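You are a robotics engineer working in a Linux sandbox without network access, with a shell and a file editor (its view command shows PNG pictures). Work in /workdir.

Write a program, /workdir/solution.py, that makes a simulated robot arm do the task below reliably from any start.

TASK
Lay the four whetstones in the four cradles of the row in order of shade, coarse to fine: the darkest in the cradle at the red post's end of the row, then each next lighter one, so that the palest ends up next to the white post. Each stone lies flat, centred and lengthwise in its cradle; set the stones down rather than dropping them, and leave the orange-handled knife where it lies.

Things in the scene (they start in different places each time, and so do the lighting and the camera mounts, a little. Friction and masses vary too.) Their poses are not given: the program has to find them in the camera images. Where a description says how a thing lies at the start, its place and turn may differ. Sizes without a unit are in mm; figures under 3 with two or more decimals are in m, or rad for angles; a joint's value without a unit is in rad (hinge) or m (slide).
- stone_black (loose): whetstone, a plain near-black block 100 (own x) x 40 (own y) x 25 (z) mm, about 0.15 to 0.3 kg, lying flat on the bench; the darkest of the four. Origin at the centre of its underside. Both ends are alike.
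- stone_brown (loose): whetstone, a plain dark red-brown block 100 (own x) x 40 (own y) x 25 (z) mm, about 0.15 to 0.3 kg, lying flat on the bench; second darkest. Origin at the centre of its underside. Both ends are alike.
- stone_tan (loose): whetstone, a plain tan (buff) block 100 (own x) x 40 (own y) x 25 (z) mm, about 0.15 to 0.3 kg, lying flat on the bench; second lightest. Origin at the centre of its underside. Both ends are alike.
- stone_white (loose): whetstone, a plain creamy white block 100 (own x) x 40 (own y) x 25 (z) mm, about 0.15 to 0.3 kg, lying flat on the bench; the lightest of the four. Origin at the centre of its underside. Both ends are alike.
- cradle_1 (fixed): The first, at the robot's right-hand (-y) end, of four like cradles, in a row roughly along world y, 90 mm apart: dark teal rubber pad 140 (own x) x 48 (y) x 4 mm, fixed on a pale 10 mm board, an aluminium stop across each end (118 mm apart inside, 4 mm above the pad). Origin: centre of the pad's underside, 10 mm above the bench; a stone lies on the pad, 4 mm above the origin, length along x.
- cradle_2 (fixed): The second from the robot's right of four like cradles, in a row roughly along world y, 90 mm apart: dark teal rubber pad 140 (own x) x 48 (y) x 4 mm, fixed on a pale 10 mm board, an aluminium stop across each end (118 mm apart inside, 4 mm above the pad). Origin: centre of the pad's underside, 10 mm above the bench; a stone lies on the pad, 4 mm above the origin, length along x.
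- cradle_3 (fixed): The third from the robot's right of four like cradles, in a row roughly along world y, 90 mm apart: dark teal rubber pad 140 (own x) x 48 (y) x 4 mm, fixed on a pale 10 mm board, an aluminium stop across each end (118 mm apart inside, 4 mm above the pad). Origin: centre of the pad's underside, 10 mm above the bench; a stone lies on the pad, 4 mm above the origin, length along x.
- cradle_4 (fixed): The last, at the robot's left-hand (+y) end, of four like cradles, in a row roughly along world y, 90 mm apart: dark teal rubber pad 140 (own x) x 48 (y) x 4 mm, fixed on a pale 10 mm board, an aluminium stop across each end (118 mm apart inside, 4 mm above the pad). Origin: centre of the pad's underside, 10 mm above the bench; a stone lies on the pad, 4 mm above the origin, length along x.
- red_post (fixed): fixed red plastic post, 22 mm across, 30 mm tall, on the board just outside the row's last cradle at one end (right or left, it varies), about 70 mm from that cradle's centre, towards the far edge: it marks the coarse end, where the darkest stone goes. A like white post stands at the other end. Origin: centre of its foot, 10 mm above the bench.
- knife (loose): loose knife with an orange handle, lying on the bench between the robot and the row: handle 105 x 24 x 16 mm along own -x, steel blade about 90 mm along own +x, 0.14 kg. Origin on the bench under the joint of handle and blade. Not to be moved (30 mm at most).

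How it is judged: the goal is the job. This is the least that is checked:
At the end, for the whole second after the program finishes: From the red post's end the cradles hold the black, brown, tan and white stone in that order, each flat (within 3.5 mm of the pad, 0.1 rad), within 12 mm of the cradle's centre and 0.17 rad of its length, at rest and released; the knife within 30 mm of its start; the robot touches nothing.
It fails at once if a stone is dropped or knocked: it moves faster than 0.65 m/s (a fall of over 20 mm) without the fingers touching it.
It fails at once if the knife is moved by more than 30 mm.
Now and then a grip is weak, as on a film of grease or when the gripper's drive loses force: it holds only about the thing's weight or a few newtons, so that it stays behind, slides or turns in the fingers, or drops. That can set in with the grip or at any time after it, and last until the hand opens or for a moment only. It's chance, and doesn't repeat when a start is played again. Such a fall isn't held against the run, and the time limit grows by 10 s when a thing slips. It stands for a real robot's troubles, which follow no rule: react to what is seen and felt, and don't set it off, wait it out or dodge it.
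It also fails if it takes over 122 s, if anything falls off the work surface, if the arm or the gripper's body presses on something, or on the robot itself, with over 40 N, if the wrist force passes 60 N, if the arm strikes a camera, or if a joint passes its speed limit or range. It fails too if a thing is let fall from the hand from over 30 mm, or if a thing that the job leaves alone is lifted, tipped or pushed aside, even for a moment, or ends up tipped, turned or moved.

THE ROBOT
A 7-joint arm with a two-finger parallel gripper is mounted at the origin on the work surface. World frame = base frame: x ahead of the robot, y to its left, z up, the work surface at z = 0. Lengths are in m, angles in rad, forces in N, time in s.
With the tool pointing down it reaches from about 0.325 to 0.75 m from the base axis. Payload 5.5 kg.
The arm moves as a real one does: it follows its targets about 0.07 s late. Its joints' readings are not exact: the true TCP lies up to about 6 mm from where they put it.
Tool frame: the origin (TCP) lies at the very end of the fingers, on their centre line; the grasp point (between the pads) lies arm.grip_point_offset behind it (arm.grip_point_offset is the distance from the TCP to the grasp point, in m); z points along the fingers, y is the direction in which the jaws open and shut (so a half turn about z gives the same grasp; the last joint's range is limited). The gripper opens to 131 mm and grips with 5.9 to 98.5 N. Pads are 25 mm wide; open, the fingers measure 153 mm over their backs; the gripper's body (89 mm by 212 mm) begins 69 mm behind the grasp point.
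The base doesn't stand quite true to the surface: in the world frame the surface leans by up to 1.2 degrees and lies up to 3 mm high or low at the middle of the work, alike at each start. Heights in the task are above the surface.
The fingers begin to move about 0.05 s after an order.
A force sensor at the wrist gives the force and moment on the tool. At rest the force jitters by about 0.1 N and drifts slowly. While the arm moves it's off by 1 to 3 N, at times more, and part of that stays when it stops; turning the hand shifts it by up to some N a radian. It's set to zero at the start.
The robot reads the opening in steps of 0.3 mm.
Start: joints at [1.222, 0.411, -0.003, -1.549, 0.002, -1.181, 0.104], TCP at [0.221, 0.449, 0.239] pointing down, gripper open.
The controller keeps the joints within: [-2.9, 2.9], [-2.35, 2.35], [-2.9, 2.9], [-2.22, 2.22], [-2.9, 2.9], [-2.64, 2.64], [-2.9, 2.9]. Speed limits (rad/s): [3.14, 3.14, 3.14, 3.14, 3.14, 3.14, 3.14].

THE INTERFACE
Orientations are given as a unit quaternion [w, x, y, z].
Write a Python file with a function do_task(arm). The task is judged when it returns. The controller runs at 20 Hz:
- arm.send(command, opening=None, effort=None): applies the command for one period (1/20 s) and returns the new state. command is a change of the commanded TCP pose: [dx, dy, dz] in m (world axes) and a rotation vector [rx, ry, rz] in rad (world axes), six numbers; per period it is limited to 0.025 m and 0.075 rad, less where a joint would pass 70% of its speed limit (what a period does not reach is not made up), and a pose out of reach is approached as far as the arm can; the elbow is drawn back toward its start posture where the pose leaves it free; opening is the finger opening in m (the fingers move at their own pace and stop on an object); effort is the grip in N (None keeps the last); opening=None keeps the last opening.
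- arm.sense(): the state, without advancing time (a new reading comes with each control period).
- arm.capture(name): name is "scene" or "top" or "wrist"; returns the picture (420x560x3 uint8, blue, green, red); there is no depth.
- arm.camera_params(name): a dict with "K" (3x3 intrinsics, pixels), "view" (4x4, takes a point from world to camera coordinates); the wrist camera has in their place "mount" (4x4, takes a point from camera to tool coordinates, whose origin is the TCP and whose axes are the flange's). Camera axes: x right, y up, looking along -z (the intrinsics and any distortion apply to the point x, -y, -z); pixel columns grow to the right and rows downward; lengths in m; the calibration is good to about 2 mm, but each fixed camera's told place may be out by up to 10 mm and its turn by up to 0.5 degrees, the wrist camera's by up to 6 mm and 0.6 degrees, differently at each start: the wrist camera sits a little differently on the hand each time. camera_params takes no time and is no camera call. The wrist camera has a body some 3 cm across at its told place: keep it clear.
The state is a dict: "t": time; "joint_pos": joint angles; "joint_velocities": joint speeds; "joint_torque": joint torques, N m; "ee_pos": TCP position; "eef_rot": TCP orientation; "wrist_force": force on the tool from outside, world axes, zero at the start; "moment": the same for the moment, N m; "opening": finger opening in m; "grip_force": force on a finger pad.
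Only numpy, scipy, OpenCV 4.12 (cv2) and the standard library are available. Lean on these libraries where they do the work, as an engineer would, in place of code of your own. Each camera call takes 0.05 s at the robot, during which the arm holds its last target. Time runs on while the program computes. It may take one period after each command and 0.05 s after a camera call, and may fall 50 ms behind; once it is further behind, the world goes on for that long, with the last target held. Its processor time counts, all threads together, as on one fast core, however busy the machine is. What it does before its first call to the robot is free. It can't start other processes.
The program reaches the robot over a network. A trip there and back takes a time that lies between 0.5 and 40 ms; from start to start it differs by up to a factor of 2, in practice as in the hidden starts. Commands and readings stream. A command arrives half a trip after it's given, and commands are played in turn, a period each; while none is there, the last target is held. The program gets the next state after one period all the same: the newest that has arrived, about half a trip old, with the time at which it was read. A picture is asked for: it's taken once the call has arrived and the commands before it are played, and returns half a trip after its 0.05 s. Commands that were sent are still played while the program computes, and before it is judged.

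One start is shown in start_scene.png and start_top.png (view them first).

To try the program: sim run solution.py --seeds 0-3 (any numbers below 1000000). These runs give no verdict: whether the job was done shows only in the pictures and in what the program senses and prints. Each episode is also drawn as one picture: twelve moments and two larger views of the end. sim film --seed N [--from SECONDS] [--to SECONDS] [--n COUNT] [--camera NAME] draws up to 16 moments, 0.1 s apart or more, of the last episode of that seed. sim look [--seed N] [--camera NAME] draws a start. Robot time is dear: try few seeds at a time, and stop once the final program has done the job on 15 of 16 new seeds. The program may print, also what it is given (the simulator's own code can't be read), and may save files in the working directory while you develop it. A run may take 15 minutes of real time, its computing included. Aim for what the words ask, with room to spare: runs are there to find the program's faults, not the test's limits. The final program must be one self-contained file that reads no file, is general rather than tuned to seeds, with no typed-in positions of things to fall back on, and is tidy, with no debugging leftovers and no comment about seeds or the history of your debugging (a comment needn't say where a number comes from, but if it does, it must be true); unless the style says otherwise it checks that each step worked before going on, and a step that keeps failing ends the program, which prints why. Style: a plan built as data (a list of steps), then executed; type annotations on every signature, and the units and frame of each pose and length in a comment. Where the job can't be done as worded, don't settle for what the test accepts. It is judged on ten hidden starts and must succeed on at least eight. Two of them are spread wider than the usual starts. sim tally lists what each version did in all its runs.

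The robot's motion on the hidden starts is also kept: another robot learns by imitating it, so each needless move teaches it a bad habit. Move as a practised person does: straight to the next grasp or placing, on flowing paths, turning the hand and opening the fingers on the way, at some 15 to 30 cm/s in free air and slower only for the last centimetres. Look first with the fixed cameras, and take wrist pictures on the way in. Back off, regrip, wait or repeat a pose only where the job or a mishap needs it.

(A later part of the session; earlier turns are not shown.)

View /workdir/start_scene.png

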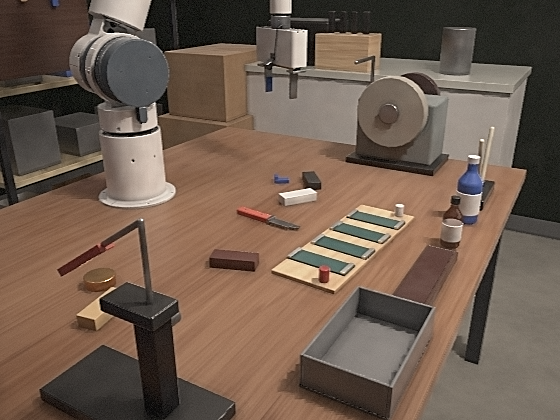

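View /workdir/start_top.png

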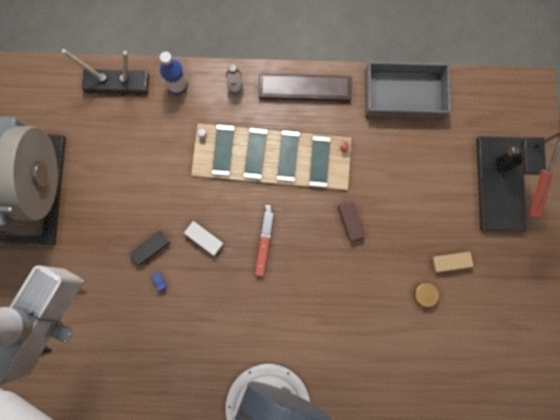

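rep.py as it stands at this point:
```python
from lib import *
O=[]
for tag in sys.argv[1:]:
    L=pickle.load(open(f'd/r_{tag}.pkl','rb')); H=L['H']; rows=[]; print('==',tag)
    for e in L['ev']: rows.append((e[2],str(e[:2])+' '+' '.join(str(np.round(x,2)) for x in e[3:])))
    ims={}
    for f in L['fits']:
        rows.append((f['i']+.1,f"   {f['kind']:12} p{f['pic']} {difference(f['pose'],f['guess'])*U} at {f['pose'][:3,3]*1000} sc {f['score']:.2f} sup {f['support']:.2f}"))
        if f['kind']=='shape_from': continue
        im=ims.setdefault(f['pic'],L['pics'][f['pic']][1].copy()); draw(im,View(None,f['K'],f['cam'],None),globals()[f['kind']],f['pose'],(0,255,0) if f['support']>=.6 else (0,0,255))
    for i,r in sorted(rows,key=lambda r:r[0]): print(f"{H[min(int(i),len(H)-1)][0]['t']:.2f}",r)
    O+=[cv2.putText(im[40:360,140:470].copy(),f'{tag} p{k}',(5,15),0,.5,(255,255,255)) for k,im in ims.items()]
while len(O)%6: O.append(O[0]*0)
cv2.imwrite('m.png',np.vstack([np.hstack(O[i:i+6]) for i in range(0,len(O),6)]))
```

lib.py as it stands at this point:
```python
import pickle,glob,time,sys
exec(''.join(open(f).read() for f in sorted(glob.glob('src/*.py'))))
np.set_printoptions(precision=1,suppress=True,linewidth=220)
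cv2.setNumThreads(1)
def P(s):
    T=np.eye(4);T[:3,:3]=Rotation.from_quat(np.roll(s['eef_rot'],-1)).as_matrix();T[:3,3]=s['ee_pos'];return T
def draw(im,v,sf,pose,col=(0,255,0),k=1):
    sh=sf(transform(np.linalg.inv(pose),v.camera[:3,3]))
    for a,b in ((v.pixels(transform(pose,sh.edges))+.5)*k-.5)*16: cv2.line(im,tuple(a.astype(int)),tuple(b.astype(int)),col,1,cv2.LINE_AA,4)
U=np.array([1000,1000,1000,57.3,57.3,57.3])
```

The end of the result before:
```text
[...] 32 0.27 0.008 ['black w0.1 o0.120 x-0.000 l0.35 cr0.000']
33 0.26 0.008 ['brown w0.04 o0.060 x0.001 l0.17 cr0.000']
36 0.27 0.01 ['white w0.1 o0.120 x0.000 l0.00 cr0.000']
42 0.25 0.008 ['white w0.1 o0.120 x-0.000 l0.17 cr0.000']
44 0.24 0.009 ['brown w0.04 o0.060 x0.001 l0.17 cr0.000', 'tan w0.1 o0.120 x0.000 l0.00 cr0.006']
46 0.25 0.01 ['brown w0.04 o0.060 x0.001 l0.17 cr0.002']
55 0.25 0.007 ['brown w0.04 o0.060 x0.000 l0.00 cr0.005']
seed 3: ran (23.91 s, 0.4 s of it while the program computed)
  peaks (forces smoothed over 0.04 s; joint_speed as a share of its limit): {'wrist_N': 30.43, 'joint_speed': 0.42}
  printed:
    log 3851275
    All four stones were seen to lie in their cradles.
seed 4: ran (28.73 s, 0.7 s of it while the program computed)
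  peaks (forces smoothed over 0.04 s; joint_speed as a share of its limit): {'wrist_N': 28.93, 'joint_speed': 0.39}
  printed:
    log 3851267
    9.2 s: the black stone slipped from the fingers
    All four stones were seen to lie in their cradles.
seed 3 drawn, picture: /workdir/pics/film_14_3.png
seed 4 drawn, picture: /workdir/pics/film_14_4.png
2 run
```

```bash
cd /workdir; python3 rep.py 3851275 3851267
```

View /workdir/m.png

View /workdir/pics/film_14_4.png

```text
== 3851275
0.47 ('pick', 'brown') 
0.47    shape_from   p1 [-0.5  0.5 -2.7 -0.   0.   0.3] at [-0.5  0.5 -2.7] sc 0.80 sup 0.83
2.09    stone_shape  p2 [-6.6 10.3 -3.8  0.5  0.2  1.3] at [403.8 375.    8.7] sc 0.48 sup 0.97
3.09 ('place', 'brown') 
5.41    stone_shape  p3 [ 0.   0.  -0.4  0.  -1.6  0. ] at [-0.  -0.1 -8.6] sc 0.36 sup 0.91
5.41    cradle_shape p3 [ 1.9  3.2 -0.2 -0.   0.1  0.7] at [624.7 -31.7  13.8] sc 0.73 sup 0.97
6.51 ('rel', 'brown') [-0.6 -1.1  1.5 -0.2 -0.1  0.1] 0.04 0.0
6.51 ('pick', 'black') 
7.03    stone_shape  p4 [-0.9 -0.4 -3.4 -0.1  1.   0.7] at [623.2 -33.2  24.3] sc 0.54 sup 0.96
8.09    stone_shape  p5 [ 2.9  6.5  2.2 -1.1  0.8  1.9] at [ 588.4 -314.8   14.6] sc 0.55 sup 0.93
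9.09 ('place', 'black') 
10.36    stone_shape  p6 [ 0.   0.  -3.4  0.1 -1.  -0. ] at [  2.5  -0.1 -10.4] sc 0.40 sup 0.96
10.36    cradle_shape p6 [-0.  -3.5 -0.2  0.  -0.   0.8] at [ 621.3 -120.    13.8] sc 0.70 sup 1.00
11.56 ('rel', 'black') [ 0.4 -1.7 -0.9 -0.3  0.   0. ] 0.04 0.0
11.56 ('pick', 'tan') 
12.07    stone_shape  p7 [-1.1  0.   2.2 -0.1  1.1  0.5] at [ 620.6 -121.8   27.6] sc 0.55 sup 0.89
12.74    stone_shape  p8 [ 3.5 -3.5 12.6 -0.8  0.7  0.8] at [458.6 -89.4  25.1] sc 0.71 sup 0.73
13.74 ('place', 'tan') 
15.06    stone_shape  p9 [ 0.   0.   8.2  0.1 -0.5  0.1] at [ 0.9 -0.9  0.6] sc 0.46 sup 0.82
15.06    cradle_shape p9 [-5.  -1.8 -2.9 -0.   0.1  0.6] at [618.3  60.7  11.1] sc 0.73 sup 1.00
16.32    stone_shape  p10 [ 0.   0.   5.9  0.1 -0.6 -0.1] at [ 0.8 -0.8 -1.7] sc 0.49 sup 0.91
16.32    cradle_shape p10 [ 0.7  0.2  0.8 -0.  -0.   0.2] at [619.   60.9  11.9] sc 0.69 sup 1.00
17.12 ('rel', 'tan') [ 1.4 -1.2  8.   0.  -0.1 -0.1] 0.04 0.0
17.12 ('pick', 'white') 
17.64    stone_shape  p11 [-1.4 -0.6 -6.7 -0.2  0.6  0.4] at [619.1  59.1  25.8] sc 0.65 sup 0.98
18.46    stone_shape  p12 [-4.5 -4.6 -2.7 -0.3  0.8  1.7] at [407.7 137.7   9.8] sc 0.75 sup 0.95
19.46 ('place', 'white') 
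20.73    stone_shape  p13 [ 0.   0.  -2.5  0.1 -0.5 -0.2] at [ 1.7 -0.4 -9.6] sc 0.45 sup 1.00
20.73    cradle_shape p13 [-0.6  2.6 -3.1 -0.   0.2  0.4] at [613.8 151.1  10.9] sc 0.76 sup 1.00
21.93 ('rel', 'white') [-1.5  0.9 -1.1 -0.2  0.   0.1] 0.04 0.0
21.93 ('withdraw', '') 
22.44    stone_shape  p14 [-0.3 -0.1  0.4 -0.   0.9  0.4] at [612.  151.8  22.7] sc 0.63 sup 1.00
== 3851267
0.48 ('pick', 'tan') 
0.48    shape_from   p1 [ 1.4  0.7  4.3  0.   0.  -0.3] at [1.4 0.7 4.3] sc 0.81 sup 1.00
1.70    stone_shape  p2 [ 0.2  0.4 -2.5 -0.7 -0.   0.7] at [381.2 256.6   9.9] sc 0.63 sup 0.99
2.70 ('place', 'tan') 
4.83    stone_shape  p3 [ 0.   0.   2.4  0.1  0.5 -0.4] at [ 1.7  0.7 -5.2] sc 0.39 sup 0.94
4.83    cradle_shape p3 [-6.8  6.1  1.2 -0.   0.   1.5] at [549.   -3.6  15.1] sc 0.59 sup 1.00
6.03 ('rel', 'tan') [ 0.7  0.  -0.9 -0.1 -0.1 -0. ] 0.04 0.0
6.03 ('pick', 'black') 
6.54    stone_shape  p4 [ 0.5  0.7 -0.4  0.   0.2  0.2] at [550.2  -2.9  26.3] sc 0.73 sup 1.00
7.87    stone_shape  p5 [ 8.1  2.9  4.2 -0.1  0.2  2.3] at [ 492.5 -358.7   16.7] sc 0.58 sup 0.91
8.87 ('place', 'black') 
9.27 ('find', 'black') 
10.48 ('pick', 'black') 
10.48    stone_shape  p6 [ 0.4  0.3  2.  -0.3  0.6 -3.5] at [ 489.5 -358.9   14.5] sc 0.64 sup 0.96
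10.48    stone_shape  p6 [ 0.5 -1.2  0.5 -7.7 -0.7 -3.4] at [ 489.7 -360.5   13. ] sc 0.64 sup 0.96
10.48    stone_shape  p6 [ -2.1  -1.1 -11.4  -0.2   0.4  -3.5] at [ 489.6 -358.9   15.1] sc 0.64 sup 0.96
10.48    stone_shape  p6 [ -1.9  -2.7 -12.9  -8.   -1.4  -3.4] at [ 489.9 -360.5   13.6] sc 0.63 sup 0.96
10.48    stone_shape  p6 [ -8.2  -1.6 -19.3  -0.1   0.4  -3.4] at [ 495.5 -356.    32.2] sc 0.24 sup 0.67
10.48    stone_shape  p6 [-14.1  -1.8 -31.6  10.3   2.6  -3.3] at [ 489.6 -356.2   19.9] sc 0.57 sup 0.89
10.48    stone_shape  p6 [-2.2 -1.  -1.7 -0.  -0.2 -3.5] at [ 491.  -357.1   18.3] sc 0.27 sup 0.29
10.48    stone_shape  p6 [ -3.1   4.   -2.3   0.1  -8.1 -13.7] at [ 490.2 -352.1   17.7] sc 0.46 sup 0.59
10.48    stone_shape  p6 [-4.7 -3.4 -8.7  0.2 -0.4 -4.2] at [ 493.1 -355.7   25.3] sc 0.22 sup 0.31
10.48    stone_shape  p6 [ -5.7  -4.4 -11.2  21.8   6.6 -12. ] at [ 492.2 -356.6   22.8] sc 0.37 sup 0.60
10.48    stone_shape  p6 [ 0.2 -2.1 -4.3  0.  -0.1  5.5] at [ 505.8 -351.9   54.7] sc 0.17 sup 0.58
10.48    stone_shape  p6 [ -6.6   3.3  -4.3   8.2 -20.6   6.2] at [ 499.1 -346.5   54.7] sc 0.40 sup 0.53
10.91    stone_shape  p7 [-0.6  0.3 -0.2 -0.   0.8 -0.7] at [ 489.  -358.6   15. ] sc 0.64 sup 0.96
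11.91 ('place', 'black') 
14.32    stone_shape  p8 [ 0.   0.  -1.6 -0.   1.8 -0.5] at [ 6.4  0.1 -7.8] sc 0.52 sup 0.88
14.32    cradle_shape p8 [-6.2  1.  -2.9  0.   0.   1.4] at [572.2 175.6  11.1] sc 0.63 sup 0.99
15.62 ('rel', 'black') [ 1.2 -1.1 -3.9 -0.1 -0.2 -0. ] 0.04 0.0
15.62 ('pick', 'white') 
16.15    stone_shape  p9 [-3.1 -0.6 -0.8  0.1  0.8  0.3] at [570.3 173.9  18.8] sc 0.49 sup 0.96
16.92    stone_shape  p10 [-7.5  1.2 -3.9  0.   0.   0.6] at [525.1 374.6   8.6] sc 0.77 sup 1.00
17.97 ('place', 'white') 
20.13    stone_shape  p11 [ 0.   0.   2.4  0.2 -0.7 -0.5] at [ 2.8  0.  -5.7] sc 0.45 sup 0.85
20.13    cradle_shape p11 [ 5.   0.3  2.9 -0.1  0.1  1.2] at [536.7 -94.1  16.9] sc 0.66 sup 1.00
21.23 ('rel', 'white') [ 0.2 -0.5  0.4 -0.1 -0.1  0. ] 0.04 0.0
21.23 ('pick', 'brown') 
21.76    stone_shape  p12 [ 0.1  0.1 -3.3 -0.   0.   0.3] at [537.1 -94.5  26.5] sc 0.77 sup 1.00
22.62    stone_shape  p13 [ 6.1 -1.3  2.4  0.1 -0.6  0.8] at [ 372.1 -215.8   14.9] sc 0.46 sup 0.85
23.68 ('place', 'brown') 
25.55    stone_shape  p14 [ 0.   0.  -1.9 -0.1 -0.2  0.2] at [ 1.9 -0.1 -9.4] sc 0.56 sup 0.94
25.55    cradle_shape p14 [-4.  -0.3 -1.6  0.   0.   1.1] at [555.6  85.8  12.3] sc 0.64 sup 1.00
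26.75 ('rel', 'brown') [-0.2 -0.2 -1.7 -0.2  0.1  0. ] 0.04 0.0
26.75 ('withdraw', '') 
27.27    stone_shape  p15 [-0.1 -0.1  0.6  0.  -0.7  0.3] at [555.4  85.5  23.8] sc 0.58 sup 0.89
```

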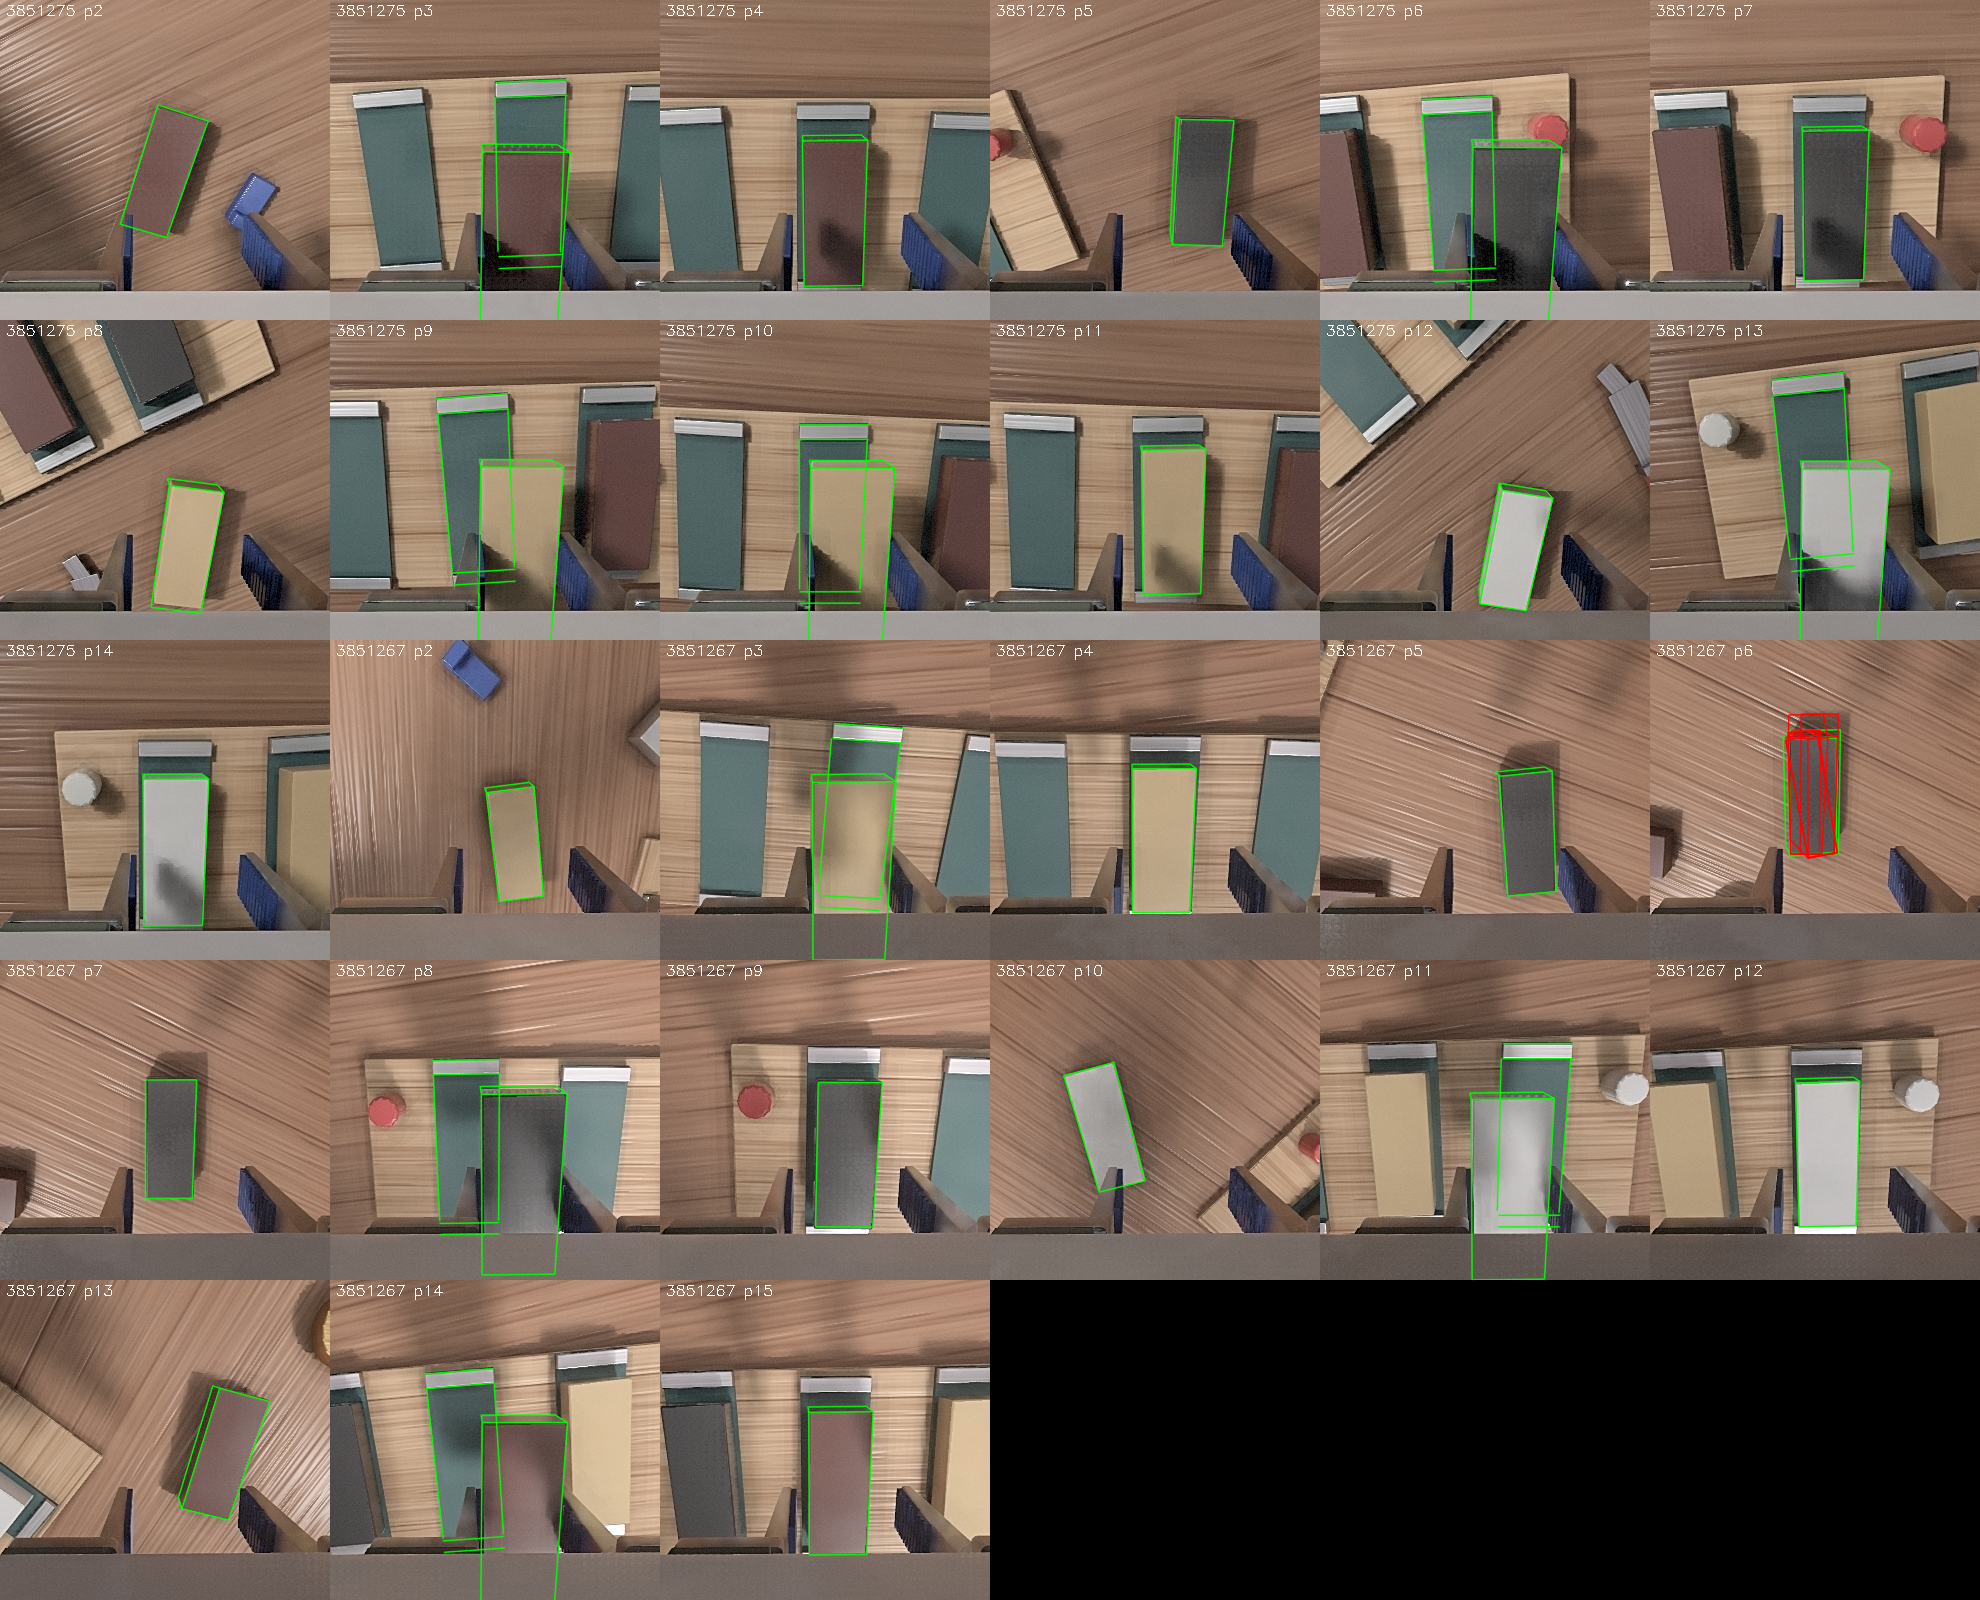

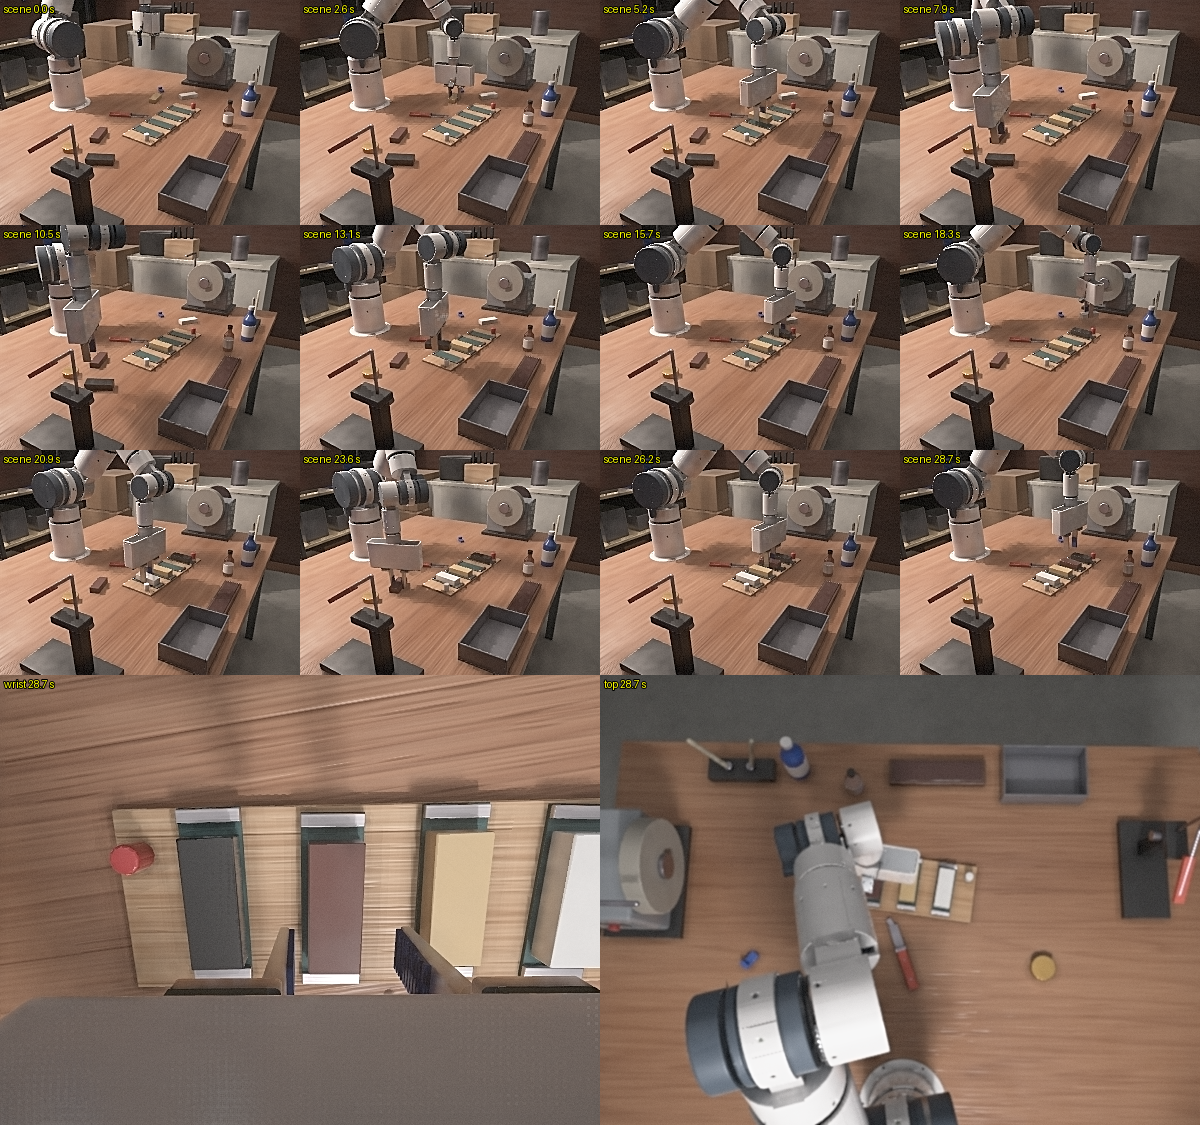

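```bash
cd /workdir; cat > t10.py <<'E'
from lib import *
O=[]
for tag,pic in (('3851275',8),('3851275',5),('3851267',7),('3851267',9),('3851267',13),('3851275',7)):
    L=pickle.load(open(f'd/r_{tag}.pkl','rb')); f=[f for f in L['fits'] if f['pic']==pic][0]
    im=L['pics'][pic][1]; v=make_view(im,f['K'],f['cam']); c=v.pixels(f['pose'][:3,3]).astype(int); k=4
    big=cv2.resize(im,None,fx=k,fy=k,interpolation=cv2.INTER_NEAREST); ch=cv2.resize(np.clip(v.colour[...,[2,2,1]]*300+60,0,255).astype(np.uint8),None,fx=k,fy=k,interpolation=cv2.INTER_NEAREST)
    for p in (v.pixels(transform(f['pose'],box_corners(-STONE_HALF,STONE_HALF)))+.5)*k:
        for b in (big,ch): cv2.circle(b,tuple(p.astype(int)),2,(0,255,0),-1)
    O.append(np.vstack([b[(c[1]-82)*k:(c[1]+82)*k,(c[0]-42)*k:(c[0]+42)*k] for b in (big,ch)]))
cv2.imwrite('m.png',np.hstack(O))
L=pickle.load(open('d/r_3851267.pkl','rb'))
for s,c,o in L['H']:
    if 1.4<s['t']<3.1 or 4.6<s['t']<6.4 or 8.6<s['t']<9.5: print(f"{s['t']:.2f}",s['ee_pos']*1000,c*U,s['wrist_force'],round(s['opening']*1000,1),round(s['grip_force'],1),o)
E
python3 t10.py
```

View /workdir/m.png

```text
1.43 [344.9 305.3 153.9] [ 6.9 -8.3 -8.4  0.  -0.   1.8] [ 3.  -0.   0.5] 60.1 0.0 0.06
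1.48 [352.  297.1 146. ] [ 6.4 -7.7 -9.3  0.  -0.   1.7] [ 1.3 -0.6 -3.6] 60.1 0.0 0.06
1.53 [358.7 289.3 137.2] [  5.8  -7.  -10.3   0.   -0.    1.6] [ 0.  -1.7 -0.7] 60.1 0.0 0.06
1.58 [365.1 281.8 127.6] [  5.1  -6.1 -11.2   0.   -0.    1.4] [ 0.7 -1.5 -0.1] 60.1 0.0 0.06
1.70 [373.1 266.  105.8] [  4.3  -5.  -12.2   0.   -0.    1.3] [ 0.7 -4.6 -4.4] 60.1 0.0 0.06
1.75 [374.9 267.4 103.3] [  3.3  -3.9 -13.    0.   -0.    1.1] [-1.6 -1.4  3.3] 60.1 0.0 0.06
1.80 [381.  269.1  95.1] [  2.2  -2.5 -12.2  -0.   -0.    0.9] [2.8 3.7 3.5] 60.1 0.0 0.06
1.85 [383.7 263.2  81.1] [  1.3  -1.4 -10.8  -0.   -0.    0.6] [ 2.4 -0.4 -1.1] 60.1 0.0 0.06
1.90 [384.6 259.2  68.2] [-0.  -1.5 -9.4 -0.  -0.   0.4] [ 1.9 -0.7  0.3] 60.1 0.0 0.06
1.95 [384.9 257.4  56.5] [-0.4 -0.7 -7.9 -0.  -0.   0.2] [ 0.2 -0.2  0.3] 60.1 0.0 0.06
2.00 [384.6 255.8  46.9] [-0.7 -0.2 -6.7  0.  -0.   0. ] [ 0.6 -1.6  0.3] 60.1 0.0 0.06
2.05 [384.  255.7  39.3] [-0.7  0.2 -5.8  0.   0.  -0. ] [0.2 0.4 0.2] 60.1 0.0 0.06
2.10 [383.8 256.1  32.9] [-0.7  0.2 -5.   0.   0.  -0. ] [-0.2 -0.3  0.2] 60.1 0.0 0.06
2.15 [383.7 256.2  27.5] [-0.6  0.1 -4.3  0.   0.  -0. ] [0.2 0.3 0.4] 60.1 0.0 0.06
2.20 [382.5 257.3  22.3] [-0.6  0.1 -3.7  0.   0.  -0. ] [ 0.7 -0.   0.6] 60.1 0.0 0.06
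2.25 [380.4 258.3  17.4] [-0.3 -0.2 -3.2  0.   0.  -0. ] [-0.4 -0.2 -0.2] 60.1 0.0 0.06
2.30 [378.9 258.2  13.3] [ 0.2 -0.4 -2.8  0.   0.  -0. ] [-0.1  0.8 -0.5] 60.1 0.0 0.06
2.35 [378.2 257.4   9.8] [ 0.6 -0.4 -2.4  0.   0.  -0. ] [ 0.6 -0.  -0.4] 60.1 0.0 0.06
2.40 [378.3 256.4   6.9] [ 0.8 -0.2 -1.8  0.   0.  -0. ] [ 0.3 -0.3 -0.9] 60.1 0.0 0.06
2.45 [378.5 255.5   4.5] [ 0.7  0.1  0.   0.   0.  -0. ] [ 1.  -0.3  0.3] 60.1 0.0 0.0
2.50 [377.5 254.4   2.5] [ 0.7  0.3  0.   0.   0.  -0. ] [ 0.3 -0.8 -0.8] 57.2 0.0 0.0
2.55 [377.2 253.8   1.8] [ 0.8  0.5  0.   0.   0.  -0. ] [ 0.5 -0.3 -0.6] 49.0 0.5 0.0
2.60 [378.4 254.2   2.1] [ 0.7  0.7  0.   0.   0.  -0. ] [-2.  -1.5 -1. ] 39.9 35.1 0.0
2.65 [380.1 255.4   2.4] [ 0.7  0.6  0.   0.   0.  -0. ] [ 0.2 -0.2 -1.3] 39.9 34.9 0.0
2.70 [381.5 256.4   2.7] [ 0.3  0.3  1.9 -0.   0.   0. ] [ 0.7 -0.2 -2. ] 39.9 34.9 None
2.75 [382.1 256.6   3.1] [-0.1  0.1  3.7 -0.   0.   0. ] [ 0.4  0.6 -2.2] 39.9 34.9 None
2.80 [381.5 255.7   4. ] [-0.2 -0.   5.7 -0.   0.   0. ] [ 0.5 -0.1 -2.4] 39.9 34.9 None
2.85 [379.5 254.1   6.1] [-0.1  0.2  7.6 -0.   0.   0. ] [ 0.2 -0.1 -4.8] 39.9 34.9 None
2.90 [378.4 253.4  12. ] [ 0.4  0.6  9.3 -0.   0.   0. ] [-0.5 -0.2 -2.7] 39.9 34.9 None
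2.95 [379.1 254.2  20.8] [ 0.7  0.7  8.1 -0.   0.  -0. ] [-0.3  2.  -2.4] 39.9 34.9 None
3.00 [380.6 255.6  30.7] [ 1.3 -0.5  6.5 -0.   0.  -0.2] [-0.2  0.9 -2.2] 39.9 34.9 None
3.05 [382.6 257.2  39.7] [ 1.9 -2.5  5.9 -0.   0.  -0.4] [ 0.1  0.3 -2.2] 39.9 34.9 None
4.65 [539.2  17.8  81.5] [ 4.8 -7.4 -4.5  0.  -0.  -1.7] [ 3.1  0.4 -1.9] 39.9 34.9 None
4.83 [545.5  -4.3  72.7] [ 3.2 -5.2 -5.2 -0.   0.  -1.1] [-1.7 -2.2 -1. ] 39.9 34.9 None
4.88 [548.3   1.1  73. ] [ 1.5 -2.9 -5.7 -0.   0.  -0.5] [0.1 5.3 2.6] 39.9 34.9 None
4.92 [551.5   1.3  68.9] [ 0.1 -1.  -5.6 -0.   0.  -0.2] [1.1 3.3 0.8] 39.9 34.9 None
4.97 [552.6  -2.7  61.5] [-0.9  0.4 -5.1 -0.   0.   0.1] [-0.8 -0.7 -3. ] 39.9 34.9 None
5.03 [553.5  -5.4  55.1] [-1.6  0.3 -4.5 -0.   0.   0.2] [ 1.5 -0.8 -2.5] 39.9 34.9 None
5.08 [552.6  -5.2  49.4] [-1.8  1.  -4.  -0.   0.   0.2] [ 0.8  1.5 -2.1] 39.9 34.9 None
5.12 [549.8  -4.1  44.2] [-1.2  0.7 -3.5 -0.   0.   0.1] [ 0.6  0.9 -3.6] 39.9 34.9 None
5.17 [547.1  -2.9  40.2] [-0.5  0.2 -3.1  0.  -0.  -0. ] [-0.8  0.7 -2.6] 39.9 34.9 None
5.22 [546.2  -1.9  37.3] [ 0.1  0.  -2.6  0.  -0.  -0. ] [ 0.2  0.9 -2.7] 39.9 34.9 None
5.28 [546.2  -1.6  34.7] [ 0.3 -0.2 -2.3  0.  -0.  -0. ] [-0.1  0.8 -1.7] 39.9 34.9 None
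5.33 [546.7  -2.   32.3] [ 0.3 -0.3 -2.   0.  -0.  -0. ] [ 0.   0.4 -1.7] 39.9 34.9 None
5.38 [547.1  -2.7  30.1] [ 0.2 -0.2 -1.7  0.  -0.  -0. ] [-0.6  0.7 -1.7] 39.9 34.9 None
5.42 [547.2  -3.4  28. ] [ 0.1 -0.  -1.5  0.  -0.  -0. ] [-0.1  0.2 -2.4] 39.9 34.9 None
5.47 [547.2  -4.   26.2] [ 0.   0.2 -1.3  0.  -0.  -0. ] [ 0.2 -0.1 -2.6] 39.9 34.9 None
5.53 [547.1  -4.2  24.7] [ 0.   0.3 -1.2  0.  -0.  -0. ] [ 0.1  0.2 -2.6] 39.9 34.9 None
5.58 [547.1  -4.1  23.5] [ 0.1  0.4 -1.2  0.  -0.  -0. ] [ 0.4  0.4 -1.9] 39.9 34.9 None
5.62 [547.2  -3.6  22.3] [ 0.1  0.3 -1.2  0.  -0.  -0. ] [ 0.1  0.4 -1.8] 39.9 34.9 None
5.67 [547.3  -3.1  21.2] [ 0.   0.2 -1.2  0.  -0.  -0. ] [ 0.4  0.2 -1.5] 39.9 34.9 None
5.72 [547.4  -2.6  19.9] [ 0.   0.1 -1.2  0.  -0.  -0. ] [ 0.4  0.2 -1.3] 39.9 34.9 None
5.78 [547.5  -2.5  19.3] [-0.  -0.  -1.2  0.  -0.  -0. ] [-4.6  1.4 12.9] 39.9 34.9 None
5.83 [548.1  -2.8  19.1] [ 0.2 -0.1  3.   0.  -0.  -0. ] [-4.9  3.6 25.1] 39.9 34.9 None
5.88 [548.3  -2.9  18.9] [ 0.2 -0.1  0.   0.  -0.  -0. ] [-5.   5.9 31.5] 39.9 35.0 0.056
5.92 [548.3  -3.   18. ] [ 0.1 -0.1  0.   0.  -0.  -0. ] [ 0.2 -0.2  1.1] 42.5 0.0 0.056
5.97 [545.9  -3.2  16. ] [-0.2  0.1  0.   0.  -0.  -0. ] [-1.  -0.4 -1.5] 50.2 0.0 0.056
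6.03 [545.6  -3.3  15.9] [ 0.4  0.1  2.  -0.  -0.  -0. ] [0.7 0.1 0.1] 53.9 0.0 None
6.08 [545.4  -3.2  16.3] [ 0.4  0.1  3.9 -0.  -0.  -0. ] [-0.6  0.6 -1. ] 55.4 0.0 None
6.12 [546.2  -3.   18.7] [ 0.5  0.1  5.8 -0.  -0.  -0. ] [ 0.3  0.2 -2.2] 55.7 0.0 None
6.17 [545.9  -3.   23.6] [ 0.3  0.1  7.8 -0.  -0.  -0. ] [ 0.8  0.8 -1.8] 55.9 0.0 None
6.22 [544.4  -3.1  30.2] [ 0.4  0.1  9.8 -0.  -0.  -0. ] [ 0.6  1.  -1.4] 55.9 0.0 None
6.28 [544.3  -3.1  39.1] [ 0.6 -0.7 10.1 -0.   0.   0. ] [-1.6 -0.  -2. ] 55.9 0.0 0.06
6.33 [545.9  -3.1  50. ] [ 0.3 -2.5  9.2 -0.   0.   0.1] [-1.2  1.1 -0.7] 57.8 0.0 0.06
6.38 [547.6  -3.6  61. ] [-1.1 -4.5  8.1 -0.   0.   0.2] [0.6 1.5 0. ] 59.3 0.0 0.06
8.62 [ 492.2 -357.8   11. ] [-0.  -0.4  0.   0.  -0.  -0. ] [ 0.1 -0.2 -0.3] 60.1 0.0 0.0
8.67 [ 491.4 -358.4    9.2] [ 0.1 -0.2  0.   0.  -0.  -0. ] [ 0.8  0.2 -0.5] 57.2 0.0 0.0
8.72 [ 491.3 -359.5    9.2] [ 0.3 -0.1  0.   0.  -0.  -0. ] [0.3 0.5 0.9] 49.0 0.0 0.0
8.77 [ 490.4 -359.7    9.2] [ 0.3  0.2  0.   0.  -0.  -0. ] [-1.   2.1  8.9] 40.1 34.8 0.0
8.82 [ 490.6 -359.8    9.2] [ 0.5  0.2  0.   0.  -0.  -0. ] [-0.3  0.9  3.2] 40.1 34.7 0.0
8.87 [ 490.6 -359.8    9.2] [ 0.4  0.2  2.3  0.   0.  -0. ] [-0.3  0.9  3. ] 40.1 34.7 None
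8.92 [ 490.5 -359.8    9.2] [ 0.4  0.2  3.9  0.   0.  -0. ] [ 1.7 -0.2 -0.1] 40.1 34.7 None
8.97 [ 488.8 -359.     9.4] [ 0.5  0.3  5.9  0.   0.  -0. ] [ 2.2  0.1 -1.8] 39.9 27.2 None
9.02 [ 486.2 -357.6   11.1] [ 0.8  0.1  7.9  0.   0.  -0. ] [-0.1  0.6 -4.6] 39.9 16.6 None
9.07 [ 485.5 -357.7   17.3] [ 0.7 -0.3  9.5  0.   0.  -0. ] [-1.3  2.  -3.1] 39.9 15.7 None
9.12 [ 487.  -359.4   27.4] [ 0.8 -0.1  8.1 -0.   0.  -0. ] [ 0.1 -1.1 -0.7] 39.9 15.6 None
9.17 [ 489.1 -361.6   38.7] [ 1.   1.9  6.3 -0.   0.  -0. ] [-0.6 -0.2  2.8] 26.9 0.0 None
9.22 [ 490.6 -363.4   48.4] [ 0.8  0.7  0.  -0.  -0.  -0. ] [ 0.8 -0.9  2.6] 9.6 0.0 None
9.27 [ 491.8 -364.1   54.7] [ 0.5  0.8  1.4 -0.  -0.  -0. ] [ 0.3 -1.3  2.7] 3.4 0.0 0.06
9.32 [ 493.5 -362.8   56.1] [ 0.3  0.8  3.3 -0.  -0.  -0. ] [ 1.2 -0.7  1.9] 4.9 0.0 0.06
9.37 [ 493.1 -359.    55. ] [-0.2  0.8  5.2 -0.  -0.  -0. ] [ 0.5  0.8 -1.3] 13.5 0.0 0.06
9.42 [ 492.8 -356.2   56.7] [-0.1  0.5  7.1 -0.  -0.  -0. ] [ 0.5  1.4 -2.3] 24.1 0.0 0.06
9.47 [ 492.5 -354.9   62. ] [ 0.  -0.2  6.8 -0.  -0.  -0. ] [ 0.4  1.3 -1.3] 35.5 0.0 0.06
```

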